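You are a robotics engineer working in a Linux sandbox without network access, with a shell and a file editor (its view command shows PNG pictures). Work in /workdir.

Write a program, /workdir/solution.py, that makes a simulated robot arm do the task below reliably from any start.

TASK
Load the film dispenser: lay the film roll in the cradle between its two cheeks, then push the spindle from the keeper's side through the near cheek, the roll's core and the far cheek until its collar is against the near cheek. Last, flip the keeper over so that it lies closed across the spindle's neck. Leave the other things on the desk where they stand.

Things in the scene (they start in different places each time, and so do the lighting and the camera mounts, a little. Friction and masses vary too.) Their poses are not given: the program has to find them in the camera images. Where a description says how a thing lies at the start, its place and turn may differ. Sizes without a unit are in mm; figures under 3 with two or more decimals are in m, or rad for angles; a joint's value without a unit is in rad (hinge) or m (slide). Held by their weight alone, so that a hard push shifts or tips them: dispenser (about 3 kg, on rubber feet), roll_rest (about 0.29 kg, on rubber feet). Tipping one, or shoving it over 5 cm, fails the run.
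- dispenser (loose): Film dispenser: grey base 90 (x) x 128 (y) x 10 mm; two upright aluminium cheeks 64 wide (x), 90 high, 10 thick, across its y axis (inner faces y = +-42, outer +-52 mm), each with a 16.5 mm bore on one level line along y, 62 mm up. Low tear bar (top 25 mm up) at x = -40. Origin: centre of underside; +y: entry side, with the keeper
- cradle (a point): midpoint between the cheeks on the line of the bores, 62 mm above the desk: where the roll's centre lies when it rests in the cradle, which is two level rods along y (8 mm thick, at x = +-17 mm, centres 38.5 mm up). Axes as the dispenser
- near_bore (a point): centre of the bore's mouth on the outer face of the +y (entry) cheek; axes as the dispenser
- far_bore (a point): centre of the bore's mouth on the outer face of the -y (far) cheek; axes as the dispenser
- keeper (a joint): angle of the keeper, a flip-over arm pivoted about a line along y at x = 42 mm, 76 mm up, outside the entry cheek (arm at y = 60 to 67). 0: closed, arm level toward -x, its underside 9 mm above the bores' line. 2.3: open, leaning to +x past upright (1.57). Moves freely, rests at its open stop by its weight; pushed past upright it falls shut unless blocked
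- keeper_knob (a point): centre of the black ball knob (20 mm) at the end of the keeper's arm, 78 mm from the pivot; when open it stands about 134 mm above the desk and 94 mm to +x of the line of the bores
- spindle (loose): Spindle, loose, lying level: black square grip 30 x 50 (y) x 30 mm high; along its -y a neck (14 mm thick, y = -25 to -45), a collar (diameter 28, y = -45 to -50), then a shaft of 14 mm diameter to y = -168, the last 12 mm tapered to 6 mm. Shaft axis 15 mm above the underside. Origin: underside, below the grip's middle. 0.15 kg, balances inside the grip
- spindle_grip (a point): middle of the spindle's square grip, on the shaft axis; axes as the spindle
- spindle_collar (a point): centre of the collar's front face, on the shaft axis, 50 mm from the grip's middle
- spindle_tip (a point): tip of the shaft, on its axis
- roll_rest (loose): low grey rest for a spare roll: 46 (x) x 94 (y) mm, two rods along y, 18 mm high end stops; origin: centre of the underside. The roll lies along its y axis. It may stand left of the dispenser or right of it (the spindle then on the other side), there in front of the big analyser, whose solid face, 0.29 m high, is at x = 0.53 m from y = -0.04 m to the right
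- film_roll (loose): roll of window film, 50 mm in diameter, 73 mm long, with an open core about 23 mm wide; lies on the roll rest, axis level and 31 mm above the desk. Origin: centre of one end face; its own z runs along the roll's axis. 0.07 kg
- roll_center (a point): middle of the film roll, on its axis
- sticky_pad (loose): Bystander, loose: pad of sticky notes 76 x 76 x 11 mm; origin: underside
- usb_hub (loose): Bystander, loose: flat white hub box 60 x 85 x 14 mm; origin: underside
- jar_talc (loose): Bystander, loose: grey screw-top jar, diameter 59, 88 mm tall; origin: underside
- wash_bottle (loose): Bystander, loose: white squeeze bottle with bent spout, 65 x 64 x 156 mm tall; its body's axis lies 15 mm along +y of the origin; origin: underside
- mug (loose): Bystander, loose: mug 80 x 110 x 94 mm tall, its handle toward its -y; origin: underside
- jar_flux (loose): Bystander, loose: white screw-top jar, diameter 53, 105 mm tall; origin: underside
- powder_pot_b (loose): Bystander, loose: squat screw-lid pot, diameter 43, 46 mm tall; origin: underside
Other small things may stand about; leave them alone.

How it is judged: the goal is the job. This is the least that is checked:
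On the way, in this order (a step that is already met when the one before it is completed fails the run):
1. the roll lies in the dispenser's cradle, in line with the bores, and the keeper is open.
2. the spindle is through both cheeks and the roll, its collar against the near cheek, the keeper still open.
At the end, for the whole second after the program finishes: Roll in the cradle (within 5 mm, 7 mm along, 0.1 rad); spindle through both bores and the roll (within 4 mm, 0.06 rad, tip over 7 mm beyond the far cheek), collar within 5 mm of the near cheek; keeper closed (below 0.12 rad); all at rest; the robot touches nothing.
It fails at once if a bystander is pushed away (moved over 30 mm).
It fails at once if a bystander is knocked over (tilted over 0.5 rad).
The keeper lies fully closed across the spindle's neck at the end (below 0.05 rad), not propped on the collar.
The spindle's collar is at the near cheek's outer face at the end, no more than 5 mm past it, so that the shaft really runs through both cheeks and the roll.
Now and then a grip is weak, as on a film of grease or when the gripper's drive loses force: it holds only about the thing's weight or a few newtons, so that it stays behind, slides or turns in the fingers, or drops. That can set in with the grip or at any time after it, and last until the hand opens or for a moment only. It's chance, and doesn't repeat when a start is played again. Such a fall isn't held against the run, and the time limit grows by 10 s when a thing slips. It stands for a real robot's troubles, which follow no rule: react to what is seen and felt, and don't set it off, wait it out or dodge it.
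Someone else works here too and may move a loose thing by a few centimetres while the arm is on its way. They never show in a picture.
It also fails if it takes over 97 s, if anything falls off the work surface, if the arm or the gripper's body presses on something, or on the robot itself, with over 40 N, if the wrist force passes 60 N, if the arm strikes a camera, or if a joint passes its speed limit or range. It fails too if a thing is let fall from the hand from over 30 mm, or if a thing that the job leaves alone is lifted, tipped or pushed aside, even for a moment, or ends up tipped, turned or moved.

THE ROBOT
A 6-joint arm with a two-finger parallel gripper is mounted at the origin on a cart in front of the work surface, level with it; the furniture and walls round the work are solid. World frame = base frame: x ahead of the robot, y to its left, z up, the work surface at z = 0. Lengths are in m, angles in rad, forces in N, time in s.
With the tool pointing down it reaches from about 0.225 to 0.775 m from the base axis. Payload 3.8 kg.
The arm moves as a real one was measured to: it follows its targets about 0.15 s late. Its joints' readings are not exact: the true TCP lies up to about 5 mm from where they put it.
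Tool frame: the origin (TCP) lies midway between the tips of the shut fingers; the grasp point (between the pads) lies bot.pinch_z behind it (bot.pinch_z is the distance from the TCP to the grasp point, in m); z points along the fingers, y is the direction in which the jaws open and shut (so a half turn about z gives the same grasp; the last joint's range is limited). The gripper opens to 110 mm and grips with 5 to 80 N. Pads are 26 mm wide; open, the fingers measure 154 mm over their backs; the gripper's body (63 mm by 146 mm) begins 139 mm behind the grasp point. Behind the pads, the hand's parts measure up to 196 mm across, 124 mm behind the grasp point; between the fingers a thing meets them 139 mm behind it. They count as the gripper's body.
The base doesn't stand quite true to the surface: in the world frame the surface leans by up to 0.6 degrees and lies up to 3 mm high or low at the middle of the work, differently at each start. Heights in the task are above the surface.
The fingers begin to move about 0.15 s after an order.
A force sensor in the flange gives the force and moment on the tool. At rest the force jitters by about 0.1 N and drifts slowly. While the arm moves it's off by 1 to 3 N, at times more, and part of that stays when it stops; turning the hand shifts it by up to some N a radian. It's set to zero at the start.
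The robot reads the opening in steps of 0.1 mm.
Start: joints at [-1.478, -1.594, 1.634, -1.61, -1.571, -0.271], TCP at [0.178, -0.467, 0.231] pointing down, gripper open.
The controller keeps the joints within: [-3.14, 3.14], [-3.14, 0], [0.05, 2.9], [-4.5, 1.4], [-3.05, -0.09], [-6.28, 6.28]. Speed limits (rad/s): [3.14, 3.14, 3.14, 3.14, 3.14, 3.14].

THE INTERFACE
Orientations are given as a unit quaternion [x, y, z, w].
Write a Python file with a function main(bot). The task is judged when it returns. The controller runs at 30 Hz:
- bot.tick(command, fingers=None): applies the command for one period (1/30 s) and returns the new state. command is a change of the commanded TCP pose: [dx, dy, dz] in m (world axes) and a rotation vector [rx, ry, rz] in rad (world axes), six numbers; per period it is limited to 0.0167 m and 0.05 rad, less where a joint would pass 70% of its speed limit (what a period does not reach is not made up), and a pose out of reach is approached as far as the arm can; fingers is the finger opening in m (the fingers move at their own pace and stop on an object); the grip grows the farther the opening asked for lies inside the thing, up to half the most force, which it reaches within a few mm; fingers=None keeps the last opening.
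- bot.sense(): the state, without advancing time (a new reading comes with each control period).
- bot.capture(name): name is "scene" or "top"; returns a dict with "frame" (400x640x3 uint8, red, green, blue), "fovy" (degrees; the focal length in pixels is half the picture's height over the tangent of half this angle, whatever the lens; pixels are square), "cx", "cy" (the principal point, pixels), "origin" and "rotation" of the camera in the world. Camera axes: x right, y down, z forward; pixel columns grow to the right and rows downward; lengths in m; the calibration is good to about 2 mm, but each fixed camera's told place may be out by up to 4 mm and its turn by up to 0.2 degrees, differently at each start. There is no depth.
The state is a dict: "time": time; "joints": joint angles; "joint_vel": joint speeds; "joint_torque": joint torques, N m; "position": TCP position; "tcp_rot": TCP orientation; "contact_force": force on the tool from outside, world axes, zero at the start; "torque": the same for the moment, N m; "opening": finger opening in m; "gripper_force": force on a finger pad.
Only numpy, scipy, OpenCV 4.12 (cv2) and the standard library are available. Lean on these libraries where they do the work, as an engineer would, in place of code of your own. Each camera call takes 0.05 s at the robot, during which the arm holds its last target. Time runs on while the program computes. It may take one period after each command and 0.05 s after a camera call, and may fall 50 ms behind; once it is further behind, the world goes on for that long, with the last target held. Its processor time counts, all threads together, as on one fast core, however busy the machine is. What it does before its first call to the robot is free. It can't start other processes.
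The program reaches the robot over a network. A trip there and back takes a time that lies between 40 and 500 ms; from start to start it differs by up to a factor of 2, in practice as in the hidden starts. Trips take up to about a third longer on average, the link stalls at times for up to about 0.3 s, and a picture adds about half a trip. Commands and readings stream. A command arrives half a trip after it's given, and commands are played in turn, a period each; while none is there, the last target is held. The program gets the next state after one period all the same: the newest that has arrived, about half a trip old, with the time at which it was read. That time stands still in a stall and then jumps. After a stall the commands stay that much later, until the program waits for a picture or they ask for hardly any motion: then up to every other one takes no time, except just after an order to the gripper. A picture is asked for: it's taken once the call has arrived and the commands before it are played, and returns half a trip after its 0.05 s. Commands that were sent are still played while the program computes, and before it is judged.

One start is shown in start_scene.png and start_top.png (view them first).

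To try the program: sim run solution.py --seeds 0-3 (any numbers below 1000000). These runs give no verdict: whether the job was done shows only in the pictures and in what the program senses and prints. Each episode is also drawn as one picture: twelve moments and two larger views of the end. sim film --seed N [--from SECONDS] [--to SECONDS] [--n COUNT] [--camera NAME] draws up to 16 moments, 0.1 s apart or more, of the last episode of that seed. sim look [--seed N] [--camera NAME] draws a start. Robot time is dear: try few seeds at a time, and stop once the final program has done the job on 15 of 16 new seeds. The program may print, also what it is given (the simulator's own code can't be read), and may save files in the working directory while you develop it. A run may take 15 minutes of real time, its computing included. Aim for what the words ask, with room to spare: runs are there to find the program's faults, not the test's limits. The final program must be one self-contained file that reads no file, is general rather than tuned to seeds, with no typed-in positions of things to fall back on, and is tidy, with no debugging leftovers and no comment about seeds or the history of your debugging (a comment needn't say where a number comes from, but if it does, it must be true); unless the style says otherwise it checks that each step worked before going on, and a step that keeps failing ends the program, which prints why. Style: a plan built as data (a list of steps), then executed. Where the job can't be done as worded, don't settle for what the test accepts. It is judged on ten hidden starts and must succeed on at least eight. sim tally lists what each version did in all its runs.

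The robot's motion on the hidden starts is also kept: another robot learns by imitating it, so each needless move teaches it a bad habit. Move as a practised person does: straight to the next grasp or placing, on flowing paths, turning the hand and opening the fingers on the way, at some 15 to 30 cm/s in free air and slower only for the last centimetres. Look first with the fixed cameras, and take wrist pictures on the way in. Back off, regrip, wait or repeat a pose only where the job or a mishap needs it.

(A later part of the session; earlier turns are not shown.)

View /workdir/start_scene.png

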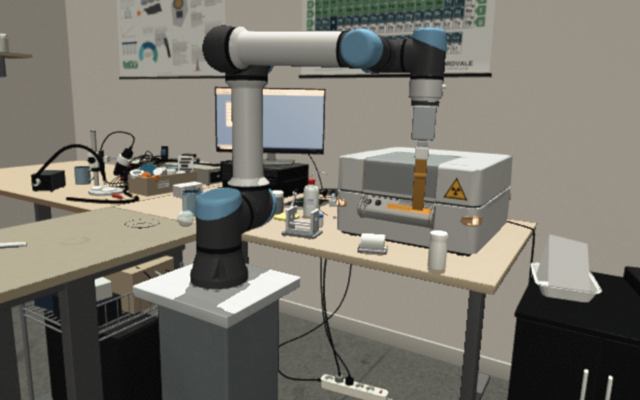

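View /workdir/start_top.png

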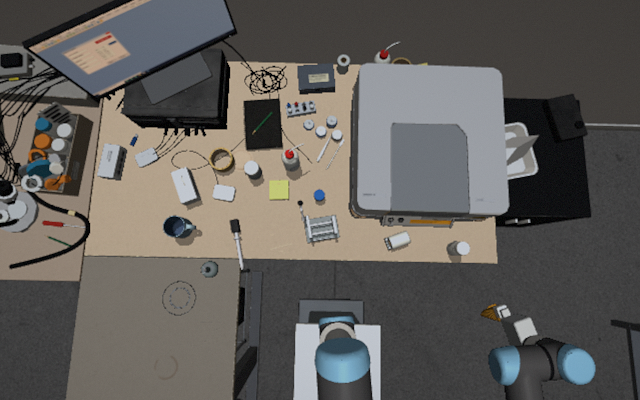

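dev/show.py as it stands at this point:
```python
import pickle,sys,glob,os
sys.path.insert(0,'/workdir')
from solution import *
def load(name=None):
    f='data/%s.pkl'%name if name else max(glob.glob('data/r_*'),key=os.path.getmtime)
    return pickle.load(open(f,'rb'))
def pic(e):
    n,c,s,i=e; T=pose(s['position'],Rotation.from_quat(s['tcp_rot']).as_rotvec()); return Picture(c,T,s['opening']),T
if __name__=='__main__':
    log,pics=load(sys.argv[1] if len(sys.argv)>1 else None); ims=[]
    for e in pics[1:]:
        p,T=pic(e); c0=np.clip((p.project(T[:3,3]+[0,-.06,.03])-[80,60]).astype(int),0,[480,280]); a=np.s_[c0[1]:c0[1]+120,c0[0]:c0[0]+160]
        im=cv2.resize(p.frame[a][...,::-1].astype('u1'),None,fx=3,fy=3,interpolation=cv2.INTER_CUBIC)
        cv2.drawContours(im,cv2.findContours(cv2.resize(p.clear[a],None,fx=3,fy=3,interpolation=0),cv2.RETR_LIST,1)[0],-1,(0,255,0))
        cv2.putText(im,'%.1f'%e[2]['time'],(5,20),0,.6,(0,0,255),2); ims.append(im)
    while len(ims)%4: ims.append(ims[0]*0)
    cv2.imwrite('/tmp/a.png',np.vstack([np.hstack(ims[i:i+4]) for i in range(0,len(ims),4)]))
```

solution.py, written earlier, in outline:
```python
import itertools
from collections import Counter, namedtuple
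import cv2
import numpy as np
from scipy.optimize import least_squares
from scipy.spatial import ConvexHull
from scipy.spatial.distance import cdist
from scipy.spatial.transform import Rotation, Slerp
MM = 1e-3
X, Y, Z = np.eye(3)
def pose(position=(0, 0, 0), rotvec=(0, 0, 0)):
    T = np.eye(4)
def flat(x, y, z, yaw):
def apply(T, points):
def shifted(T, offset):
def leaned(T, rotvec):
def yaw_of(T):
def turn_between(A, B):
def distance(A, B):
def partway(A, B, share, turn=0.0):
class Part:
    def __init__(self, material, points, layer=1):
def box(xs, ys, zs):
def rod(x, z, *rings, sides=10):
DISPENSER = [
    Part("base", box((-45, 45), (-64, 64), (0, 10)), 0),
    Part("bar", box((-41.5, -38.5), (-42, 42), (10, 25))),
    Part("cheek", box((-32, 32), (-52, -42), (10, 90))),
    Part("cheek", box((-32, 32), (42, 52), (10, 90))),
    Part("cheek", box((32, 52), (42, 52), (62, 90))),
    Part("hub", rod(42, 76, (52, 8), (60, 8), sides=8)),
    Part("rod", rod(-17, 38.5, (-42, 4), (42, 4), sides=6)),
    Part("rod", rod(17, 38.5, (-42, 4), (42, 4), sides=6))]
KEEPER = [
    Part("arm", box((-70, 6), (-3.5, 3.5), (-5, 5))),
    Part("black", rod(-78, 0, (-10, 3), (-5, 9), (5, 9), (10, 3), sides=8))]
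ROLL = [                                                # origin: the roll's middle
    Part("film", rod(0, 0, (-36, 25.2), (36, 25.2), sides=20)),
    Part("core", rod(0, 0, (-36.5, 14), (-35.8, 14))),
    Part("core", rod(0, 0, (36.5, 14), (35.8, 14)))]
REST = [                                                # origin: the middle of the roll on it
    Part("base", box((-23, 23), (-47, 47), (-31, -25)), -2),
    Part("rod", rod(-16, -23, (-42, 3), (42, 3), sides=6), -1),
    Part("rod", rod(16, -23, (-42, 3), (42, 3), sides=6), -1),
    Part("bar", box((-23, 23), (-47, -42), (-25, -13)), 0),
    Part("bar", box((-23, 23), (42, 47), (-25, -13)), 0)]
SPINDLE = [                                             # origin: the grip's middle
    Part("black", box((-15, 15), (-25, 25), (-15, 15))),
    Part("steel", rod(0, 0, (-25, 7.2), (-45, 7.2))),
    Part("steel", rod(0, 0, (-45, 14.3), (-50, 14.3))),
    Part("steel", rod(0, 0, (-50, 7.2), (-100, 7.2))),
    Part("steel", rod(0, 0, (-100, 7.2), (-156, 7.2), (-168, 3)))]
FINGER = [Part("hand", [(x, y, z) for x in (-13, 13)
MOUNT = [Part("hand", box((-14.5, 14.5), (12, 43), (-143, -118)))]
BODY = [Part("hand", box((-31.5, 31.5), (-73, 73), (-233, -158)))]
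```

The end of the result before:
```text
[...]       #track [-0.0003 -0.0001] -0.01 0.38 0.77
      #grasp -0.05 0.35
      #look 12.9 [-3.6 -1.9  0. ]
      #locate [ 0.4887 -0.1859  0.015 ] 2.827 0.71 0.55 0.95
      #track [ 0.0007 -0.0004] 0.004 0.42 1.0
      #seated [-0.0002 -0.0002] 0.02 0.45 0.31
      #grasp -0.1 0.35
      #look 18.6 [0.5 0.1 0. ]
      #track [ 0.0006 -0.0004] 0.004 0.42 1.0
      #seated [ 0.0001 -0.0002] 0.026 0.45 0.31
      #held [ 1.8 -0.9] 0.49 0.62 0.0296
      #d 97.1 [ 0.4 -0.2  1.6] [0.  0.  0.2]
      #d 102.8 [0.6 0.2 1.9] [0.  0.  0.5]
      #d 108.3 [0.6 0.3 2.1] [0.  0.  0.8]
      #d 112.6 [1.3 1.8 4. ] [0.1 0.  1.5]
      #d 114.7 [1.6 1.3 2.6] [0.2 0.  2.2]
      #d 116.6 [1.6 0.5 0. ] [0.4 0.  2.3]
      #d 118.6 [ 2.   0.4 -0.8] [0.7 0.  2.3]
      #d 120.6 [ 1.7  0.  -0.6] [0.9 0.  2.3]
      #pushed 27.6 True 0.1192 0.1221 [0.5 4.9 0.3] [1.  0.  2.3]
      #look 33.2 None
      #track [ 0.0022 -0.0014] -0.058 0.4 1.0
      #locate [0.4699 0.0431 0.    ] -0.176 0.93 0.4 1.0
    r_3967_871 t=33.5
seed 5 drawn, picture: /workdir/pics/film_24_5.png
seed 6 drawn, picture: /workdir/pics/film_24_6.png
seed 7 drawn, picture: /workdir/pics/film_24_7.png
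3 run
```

```bash
cd /workdir; cat > dev/capfit.py <<'E'
from show import *
import solution
runs=[]
for f in sorted(glob.glob('data/r_*')):
    log,pics=pickle.load(open(f,'rb')); V=[]
    for e in pics[1:]:
        if e[0]=='top':
            p,T=pic(e); p.outline=None; p.arm_offset(T)
            if p.outline is not None and all(distance(T,v[3])>.02 for v in V):
                l=Posture(T).limbs; out=l[1][0]-l[1][1]; out/=np.linalg.norm(out); F=np.eye(4); F[:3,0]=out;F[:3,2]=-T[:3,2];F[:3,1]=np.cross(F[:3,2],out);F[:3,3]=T[:3,3]
                V.append((p,F,p.outline,T))
    if len(V)>1: runs.append(V)
A=np.arange(32)*np.pi/16
def model(q):
    H,r0,h1,r1,h2,h3,s0,r2,x0=q; ring=lambda r,h,x=0:np.c_[r*np.cos(A)+x,r*np.sin(A),h+0*A]
    return np.vstack([ring(r0,H+s0*np.cos(A),x0),ring(r1,H-h1),ring(r2,H-h2+h3*np.cos(A))])*MM
def dist(q,b,v):
    p,F,o,_=v; pl=ConvexHull(p.project(apply(F,model(q))+[b[0]*MM,b[1]*MM,0])).equations
    return (o@pl[:,:2].T+pl[:,2]).max(1)
q0=np.array([396,32,8,38,25,-12,0,38.5,0.]);n=len(q0)
res=lambda x:np.concatenate([dist(x[:n],x[n+2*i:n+2+2*i],v) for i,r in enumerate(runs) for v in r]+[(x[:n]-q0)*.1])
s=least_squares(res,np.r_[q0,np.zeros(2*len(runs))],loss='soft_l1',f_scale=.3,max_nfev=25);print(s.x[:n].round(1),np.std(s.fun))
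for i,r in enumerate(runs):
    print(s.x[n+2*i:n+2+2*i].round(1))
    for v in r:
        o=least_squares(lambda b:dist(s.x[:n],b,v),[0,0.],loss='soft_l1',f_scale=.3); print('    ',v[3][:2,3].round(2),v[3][:2,2].round(2),o.x.round(1),round(np.median(abs(o.fun)),2))
ims=[]
for i,r in enumerate(runs):
  for p,F,o,_ in r:
    c0=p.project(apply(F,Z*.39)).astype(int)-26; im=cv2.resize(p.frame[c0[1]:c0[1]+52,c0[0]:c0[0]+52,::-1].astype('u1'),None,fx=5,fy=5,interpolation=cv2.INTER_CUBIC)
    for q in o: cv2.circle(im,((q-c0+.5)*5).astype(int).tolist(),1,(0,0,255))
    cv2.polylines(im,[cv2.convexHull(((p.project(apply(F,model(s.x[:n]))+[*s.x[n+2*i:n+2+2*i]*MM,0])-c0+.5)*5).astype('i4'))],True,(0,255,0)); ims.append(im)
while len(ims)%7: ims.append(ims[0]*0)
cv2.imwrite('/tmp/b.png',np.vstack([np.hstack(ims[i:i+7]) for i in range(0,min(len(ims),42),7)]))
E
python3 dev/capfit.py; python3 dev/show.py r_3967_871; sim film --seed 7 --from 27 --to 33.5 --n 16
```

View /tmp/b.png

View /tmp/a.png

```text
[391.7  34.8   8.   36.   30.7 -17.2  -1.4  39.1  -1.8] 0.6742601579212317
[-2.4 -1.1]
     [ 0.46 -0.19] [ 0.34 -0.02] [-3.2 -1.9] 0.16
     [ 0.3  -0.19] [ 0. -0.] [-1.9 -0.4] 0.24
     [ 0.49 -0.13] [0.39 0.25] [-3.5 -1. ] 0.15
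     [ 0.3  -0.13] [0. 0.] [-1.6 -1.2] 0.29
[ 0.3 -2.5]
     [0.43 0.3 ] [-0.    0.15] [-0.  -4.3] 0.21
     [0.48 0.07] [-0.  0.] [ 0.4 -2.2] 0.15
     [ 0.41 -0.29] [-0.  0.] [-0.7 -2.9] 0.16
     [0.49 0.32] [-0.01 -0.37] [ 0.7 -2.2] 0.28
     [0.3  0.15] [0. 0.] [ 0.8 -2. ] 0.15
[-0.4 -1.8]
     [0.46 0.22] [-0.    0.15] [-1.1 -3.8] 0.18
     [0.47 0.02] [-0.  0.] [-0.5 -1. ] 0.14
     [ 0.5  -0.17] [0.34 0.08] [-0.9 -1.3] 0.15
     [0.5  0.28] [-0.05 -0.39] [ 1.3 -2.1] 0.19
[-3.6 -1.4]
     [ 0.4  -0.09] [-0. -0.] [-6.   0.1] 0.23
     [0.54 0.14] [-0.    0.15] [-4.3 -1.4] 0.2
     [0.46 0.24] [-0.   0.3] [-3.4 -0.7] 0.18
     [0.59 0.41] [-0.07 -0.32] [-0.6 -4. ] 0.31
     [0.64 0.26] [0. 0.] [-3.6 -3.2] 0.18
     [0.43 0.25] [0. 0.] [-2.6 -1.5] 0.15
picture: /workdir/pics/part_0_7.png
```

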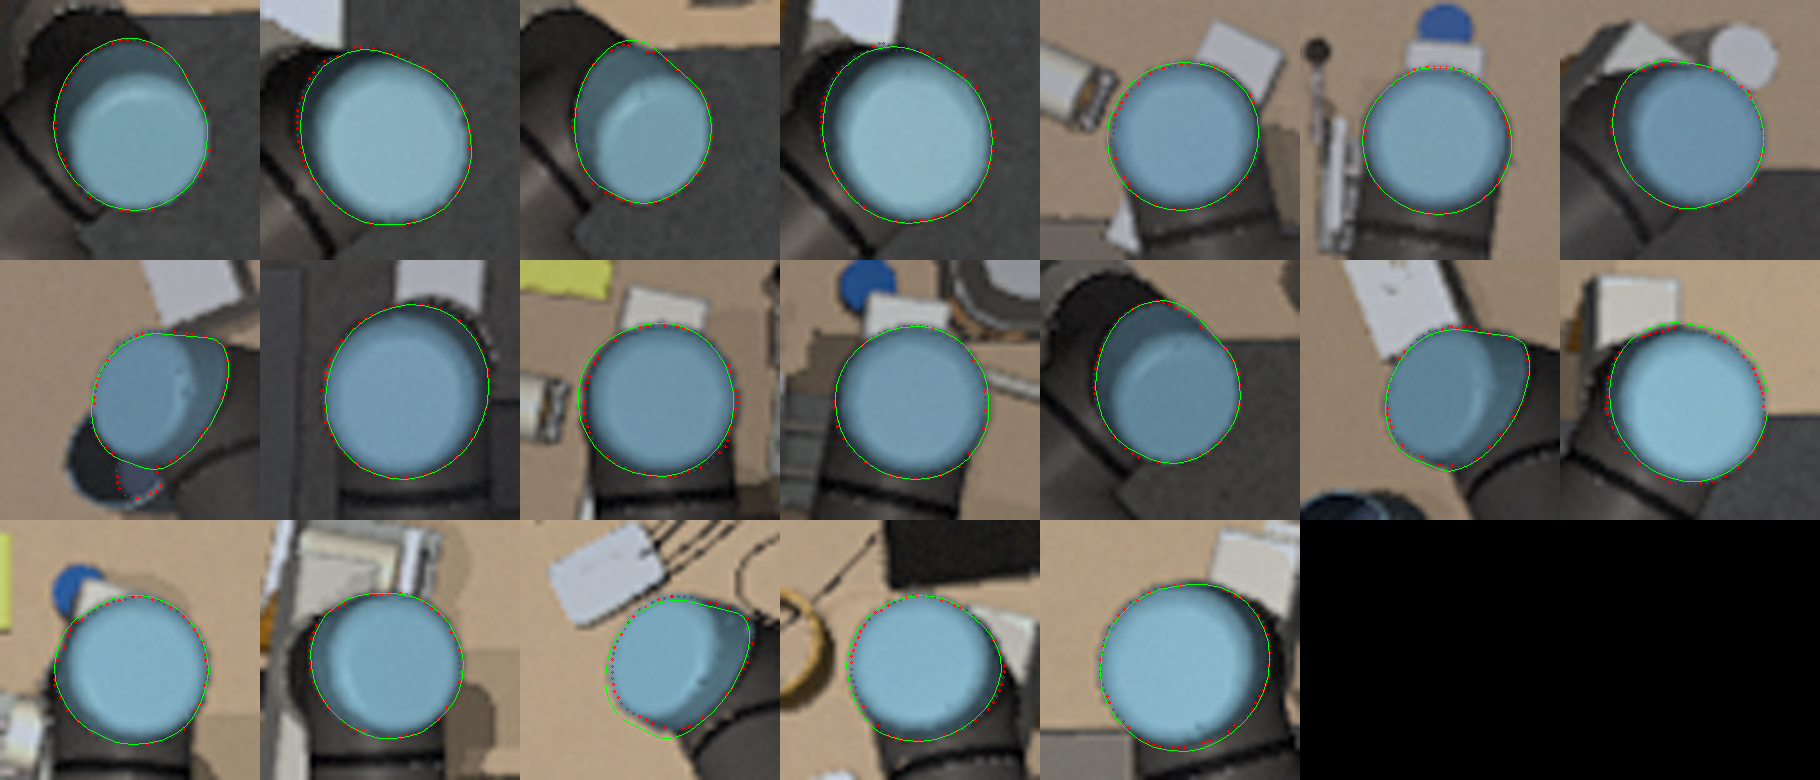

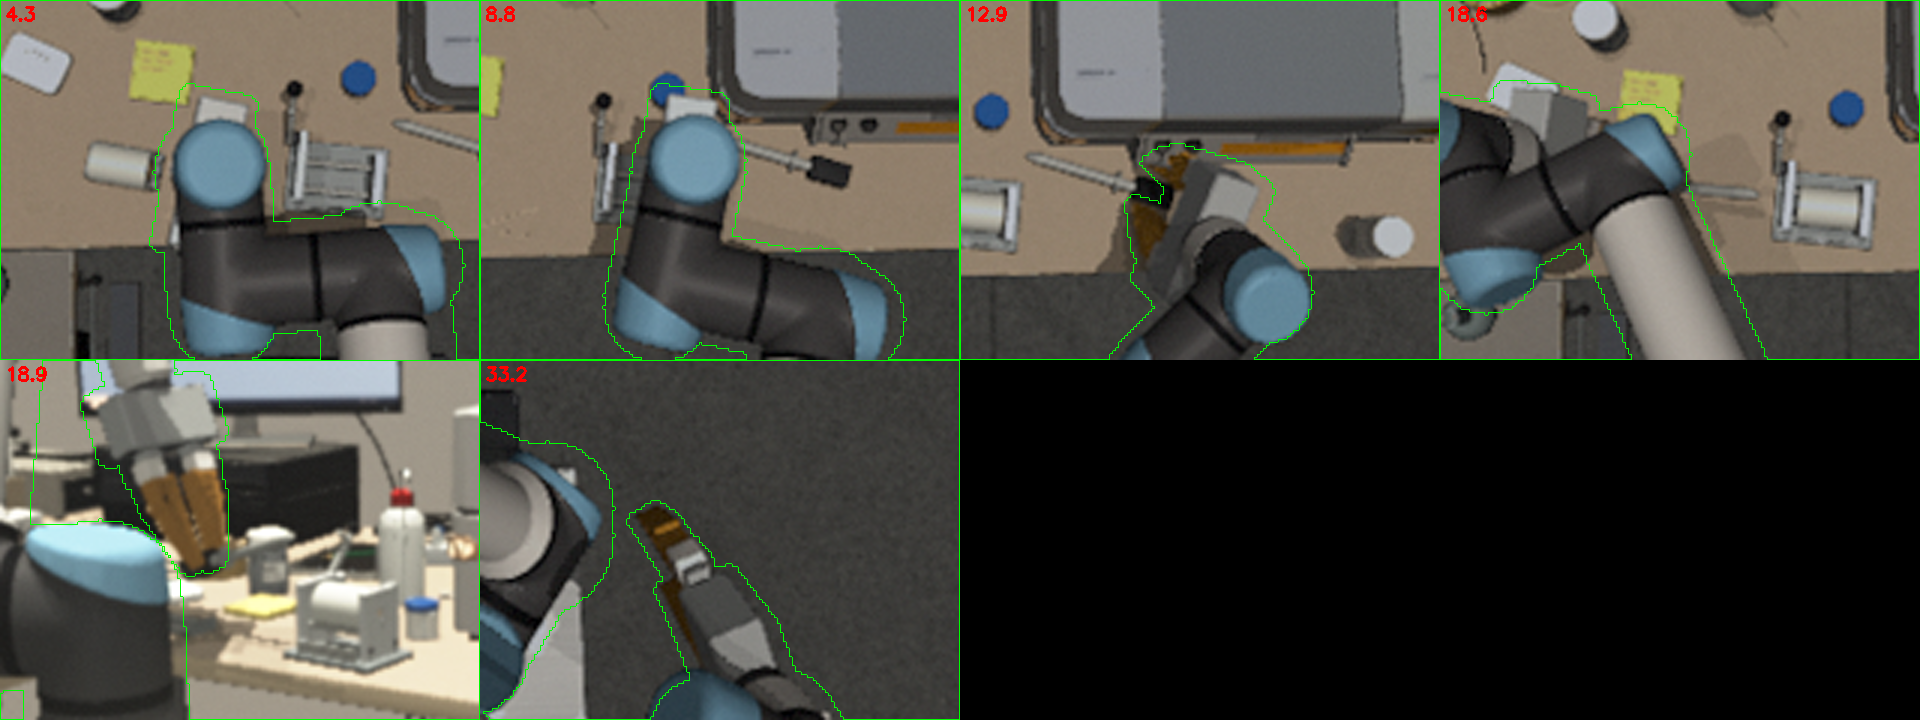

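View /workdir/pics/part_0_7.png

```bash
cd /workdir; python3 - <<'E'
import sys; sys.path.insert(0,'dev')
from show import *
log,pics=load('r_3967_871')
for c,f,s in log[-175::5]: print(round(s['time'],2),np.round(c*30,2),np.round(s['position'],3),np.round(s['joints'],2),np.round(s['contact_force'],1))
E
```

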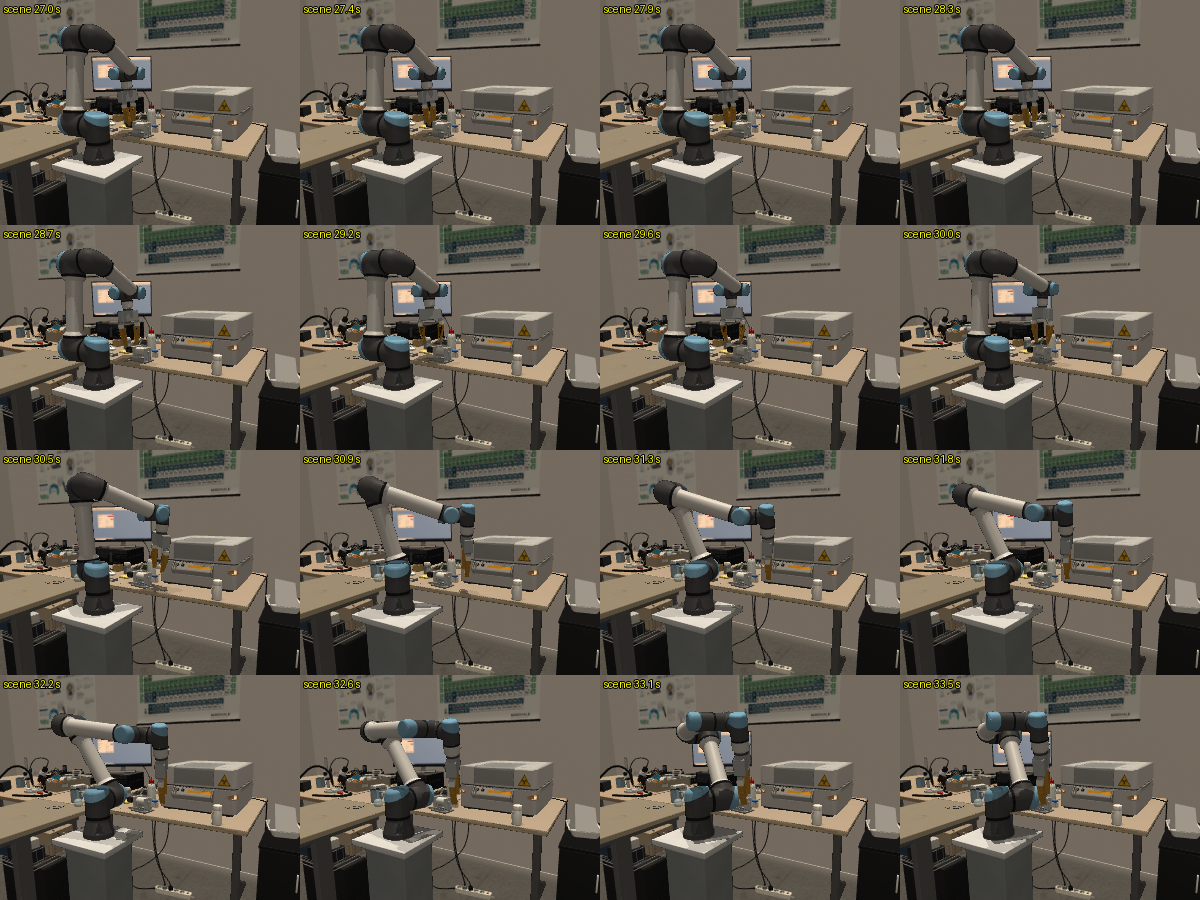

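```text
27.11 [ 0.   -0.01  0.    0.    0.    0.  ] [0.479 0.14  0.059] [ 0.08 -1.45  1.94 -2.04 -1.67  4.91] [-4.6 -0.6 -2.4]
27.26 [ 0.   -0.01  0.    0.    0.    0.  ] [0.479 0.139 0.059] [ 0.08 -1.46  1.94 -2.04 -1.67  4.91] [-3.9 -1.3 -2. ]
27.44 [-0.   -0.01  0.    0.    0.    0.  ] [0.479 0.138 0.059] [ 0.08 -1.46  1.95 -2.04 -1.67  4.91] [-4.6  0.6 -2.1]
27.58 [-0. -0.  0.  0.  0.  0.] [0.479 0.138 0.059] [ 0.08 -1.46  1.95 -2.04 -1.67  4.91] [-4.7  4.6 -1.3]
27.78 [0. 0. 0. 0. 0. 0.] [0.479 0.138 0.059] [ 0.08 -1.46  1.95 -2.04 -1.67  4.91] [-5.1 10.2  0.4]
27.92 [0. 0. 0. 0. 0. 0.] [0.479 0.138 0.059] [ 0.07 -1.46  1.95 -2.04 -1.67  4.9 ] [-5.  13.   0.7]
28.11 [0.  0.  0.1 0.  0.  0. ] [0.479 0.136 0.059] [ 0.07 -1.46  1.95 -2.04 -1.67  4.9 ] [-6.6 -1.2  0.2]
28.27 [ 0.01  0.    0.13 -0.   -0.01 -0.22] [0.478 0.135 0.059] [ 0.07 -1.46  1.95 -2.04 -1.67  4.9 ] [-5.9 -0.3  0.3]
28.44 [ 0.03  0.    0.02 -0.01 -0.06 -1.21] [0.478 0.135 0.064] [ 0.07 -1.46  1.94 -2.03 -1.67  4.9 ] [-6.5 -1.4 -1.8]
28.59 [ 0.03  0.    0.01 -0.01 -0.06 -1.3 ] [0.479 0.135 0.079] [ 0.07 -1.48  1.92 -1.99 -1.67  4.91] [-6.4  0.6 -1.8]
28.75 [ 0.03  0.    0.01 -0.01 -0.06 -1.3 ] [0.48  0.135 0.095] [ 0.07 -1.49  1.88 -1.94 -1.67  4.97] [-6.  -1.7  1. ]
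28.95 [ 0.03  0.    0.01 -0.01 -0.06 -1.3 ] [0.485 0.136 0.101] [ 0.07 -1.48  1.85 -1.91 -1.66  5.19] [-9.9  3.4  1.4]
29.11 [ 0.03  0.    0.01 -0.01 -0.06 -1.3 ] [0.489 0.136 0.102] [ 0.06 -1.47  1.83 -1.89 -1.66  5.39] [-9.8  8.   2.6]
29.27 [ 0.03  0.    0.01 -0.01 -0.06 -1.3 ] [0.494 0.136 0.104] [ 0.06 -1.45  1.81 -1.88 -1.65  5.59] [-7.3  8.4  2.6]
29.44 [ 0.03  0.    0.01 -0.01 -0.06 -1.3 ] [0.5   0.135 0.105] [ 0.05 -1.44  1.79 -1.87 -1.64  5.81] [-5.5  2.   0.9]
29.59 [ 0.03  0.    0.01 -0.01 -0.06 -1.3 ] [0.504 0.135 0.106] [ 0.05 -1.43  1.77 -1.86 -1.63  6.  ] [-4.9  0.7 -0.3]
29.75 [ 0.03  0.    0.01 -0.01 -0.06 -1.3 ] [0.509 0.134 0.108] [ 0.04 -1.42  1.76 -1.85 -1.62  6.19] [-3.3  5.3 -0.5]
29.93 [ 0.03  0.    0.01 -0.01 -0.06 -1.3 ] [0.513 0.099 0.109] [-0.06 -1.44  1.78 -1.86 -1.58  6.26] [-3.1  2.4 -0.6]
30.12 [ 0.03  0.    0.01 -0.01 -0.06 -1.3 ] [0.51  0.041 0.111] [-0.21 -1.49  1.83 -1.87 -1.53  6.26] [-0.7  2.3 -0.9]
30.27 [ 0.03  0.    0.01 -0.01 -0.06 -1.3 ] [ 0.5   -0.006  0.112] [-0.35 -1.54  1.89 -1.89 -1.48  6.26] [-0.8  1.9  1.9]
30.45 [ 0.03  0.    0.01 -0.01 -0.06 -1.3 ] [ 0.482 -0.056  0.114] [-0.5  -1.6   1.95 -1.9  -1.42  6.26] [-0.8  1.6  1.5]
30.59 [ 0.03 -0.    0.01 -0.01 -0.06 -1.29] [ 0.462 -0.092  0.115] [-0.63 -1.66  2.01 -1.91 -1.38  6.26] [ 1.7 -0.3 -0.4]
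30.76 [ 0.   -0.08  0.   -0.   -0.03 -0.53] [ 0.432 -0.13   0.117] [-0.79 -1.74  2.09 -1.92 -1.33  6.26] [-1.5 -0.5  0.8]
30.94 [-0.02 -0.12  0.    0.    0.    0.  ] [ 0.395 -0.164  0.119] [-0.97 -1.84  2.18 -1.91 -1.27  6.26] [-0.5 -0.8  0.1]
31.11 [-0.07 -0.    0.01  0.    0.    0.  ] [ 0.365 -0.186  0.12 ] [-1.12 -1.93  2.24 -1.89 -1.23  6.26] [-2.  -1.   0.9]
31.27 [-0.09  0.01  0.06  0.    0.    0.  ] [ 0.354 -0.206  0.12 ] [-1.19 -1.94  2.25 -1.89 -1.22  6.26] [-1.7  0.5  1.2]
31.43 [-0.1   0.01  0.05  0.    0.    0.  ] [ 0.348 -0.219  0.12 ] [-1.22 -1.93  2.24 -1.88 -1.22  6.24] [-0.4 -0.9  1. ]
31.61 [-0.11  0.01  0.02  0.    0.    0.  ] [ 0.336 -0.222  0.124] [-1.26 -1.95  2.24 -1.85 -1.22  6.2 ] [-0.8 -1.   0.6]
31.77 [-0.11  0.01  0.    0.    0.    0.  ] [ 0.322 -0.22   0.132] [-1.3  -1.99  2.24 -1.79 -1.22  6.16] [-0.7 -1.   1. ]
31.95 [-0.19  0.    0.03  0.    0.    0.  ] [ 0.304 -0.218  0.14 ] [-1.36 -2.04  2.24 -1.72 -1.22  6.1 ] [-0.5  0.8  0.7]
32.1 [-0.24  0.    0.05  0.    0.    0.  ] [ 0.288 -0.217  0.143] [-1.41 -2.07  2.24 -1.67 -1.22  6.04] [-0.9 -0.2  1.6]
32.24 [-0.24  0.    0.05  0.    0.    0.  ] [ 0.271 -0.215  0.144] [-1.48 -2.11  2.25 -1.62 -1.23  5.98] [ 0.1 -0.5 -0.6]
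32.42 [-0.24  0.    0.05  0.    0.    0.  ] [ 0.235 -0.215  0.15 ] [-1.61 -2.17  2.25 -1.51 -1.24  5.83] [ 0.5 -0.5  0.7]
32.6 [-0.15  0.    0.03  0.    0.    0.  ] [ 0.195 -0.215  0.158] [-1.78 -2.22  2.23 -1.39 -1.27  5.66] [-1.8 -0.8 -0.1]
32.77 [-0.  0.  0.  0.  0.  0.] [ 0.156 -0.215  0.166] [-1.94 -2.25  2.21 -1.29 -1.31  5.5 ] [-1.1 -0.2 -0.1]
```

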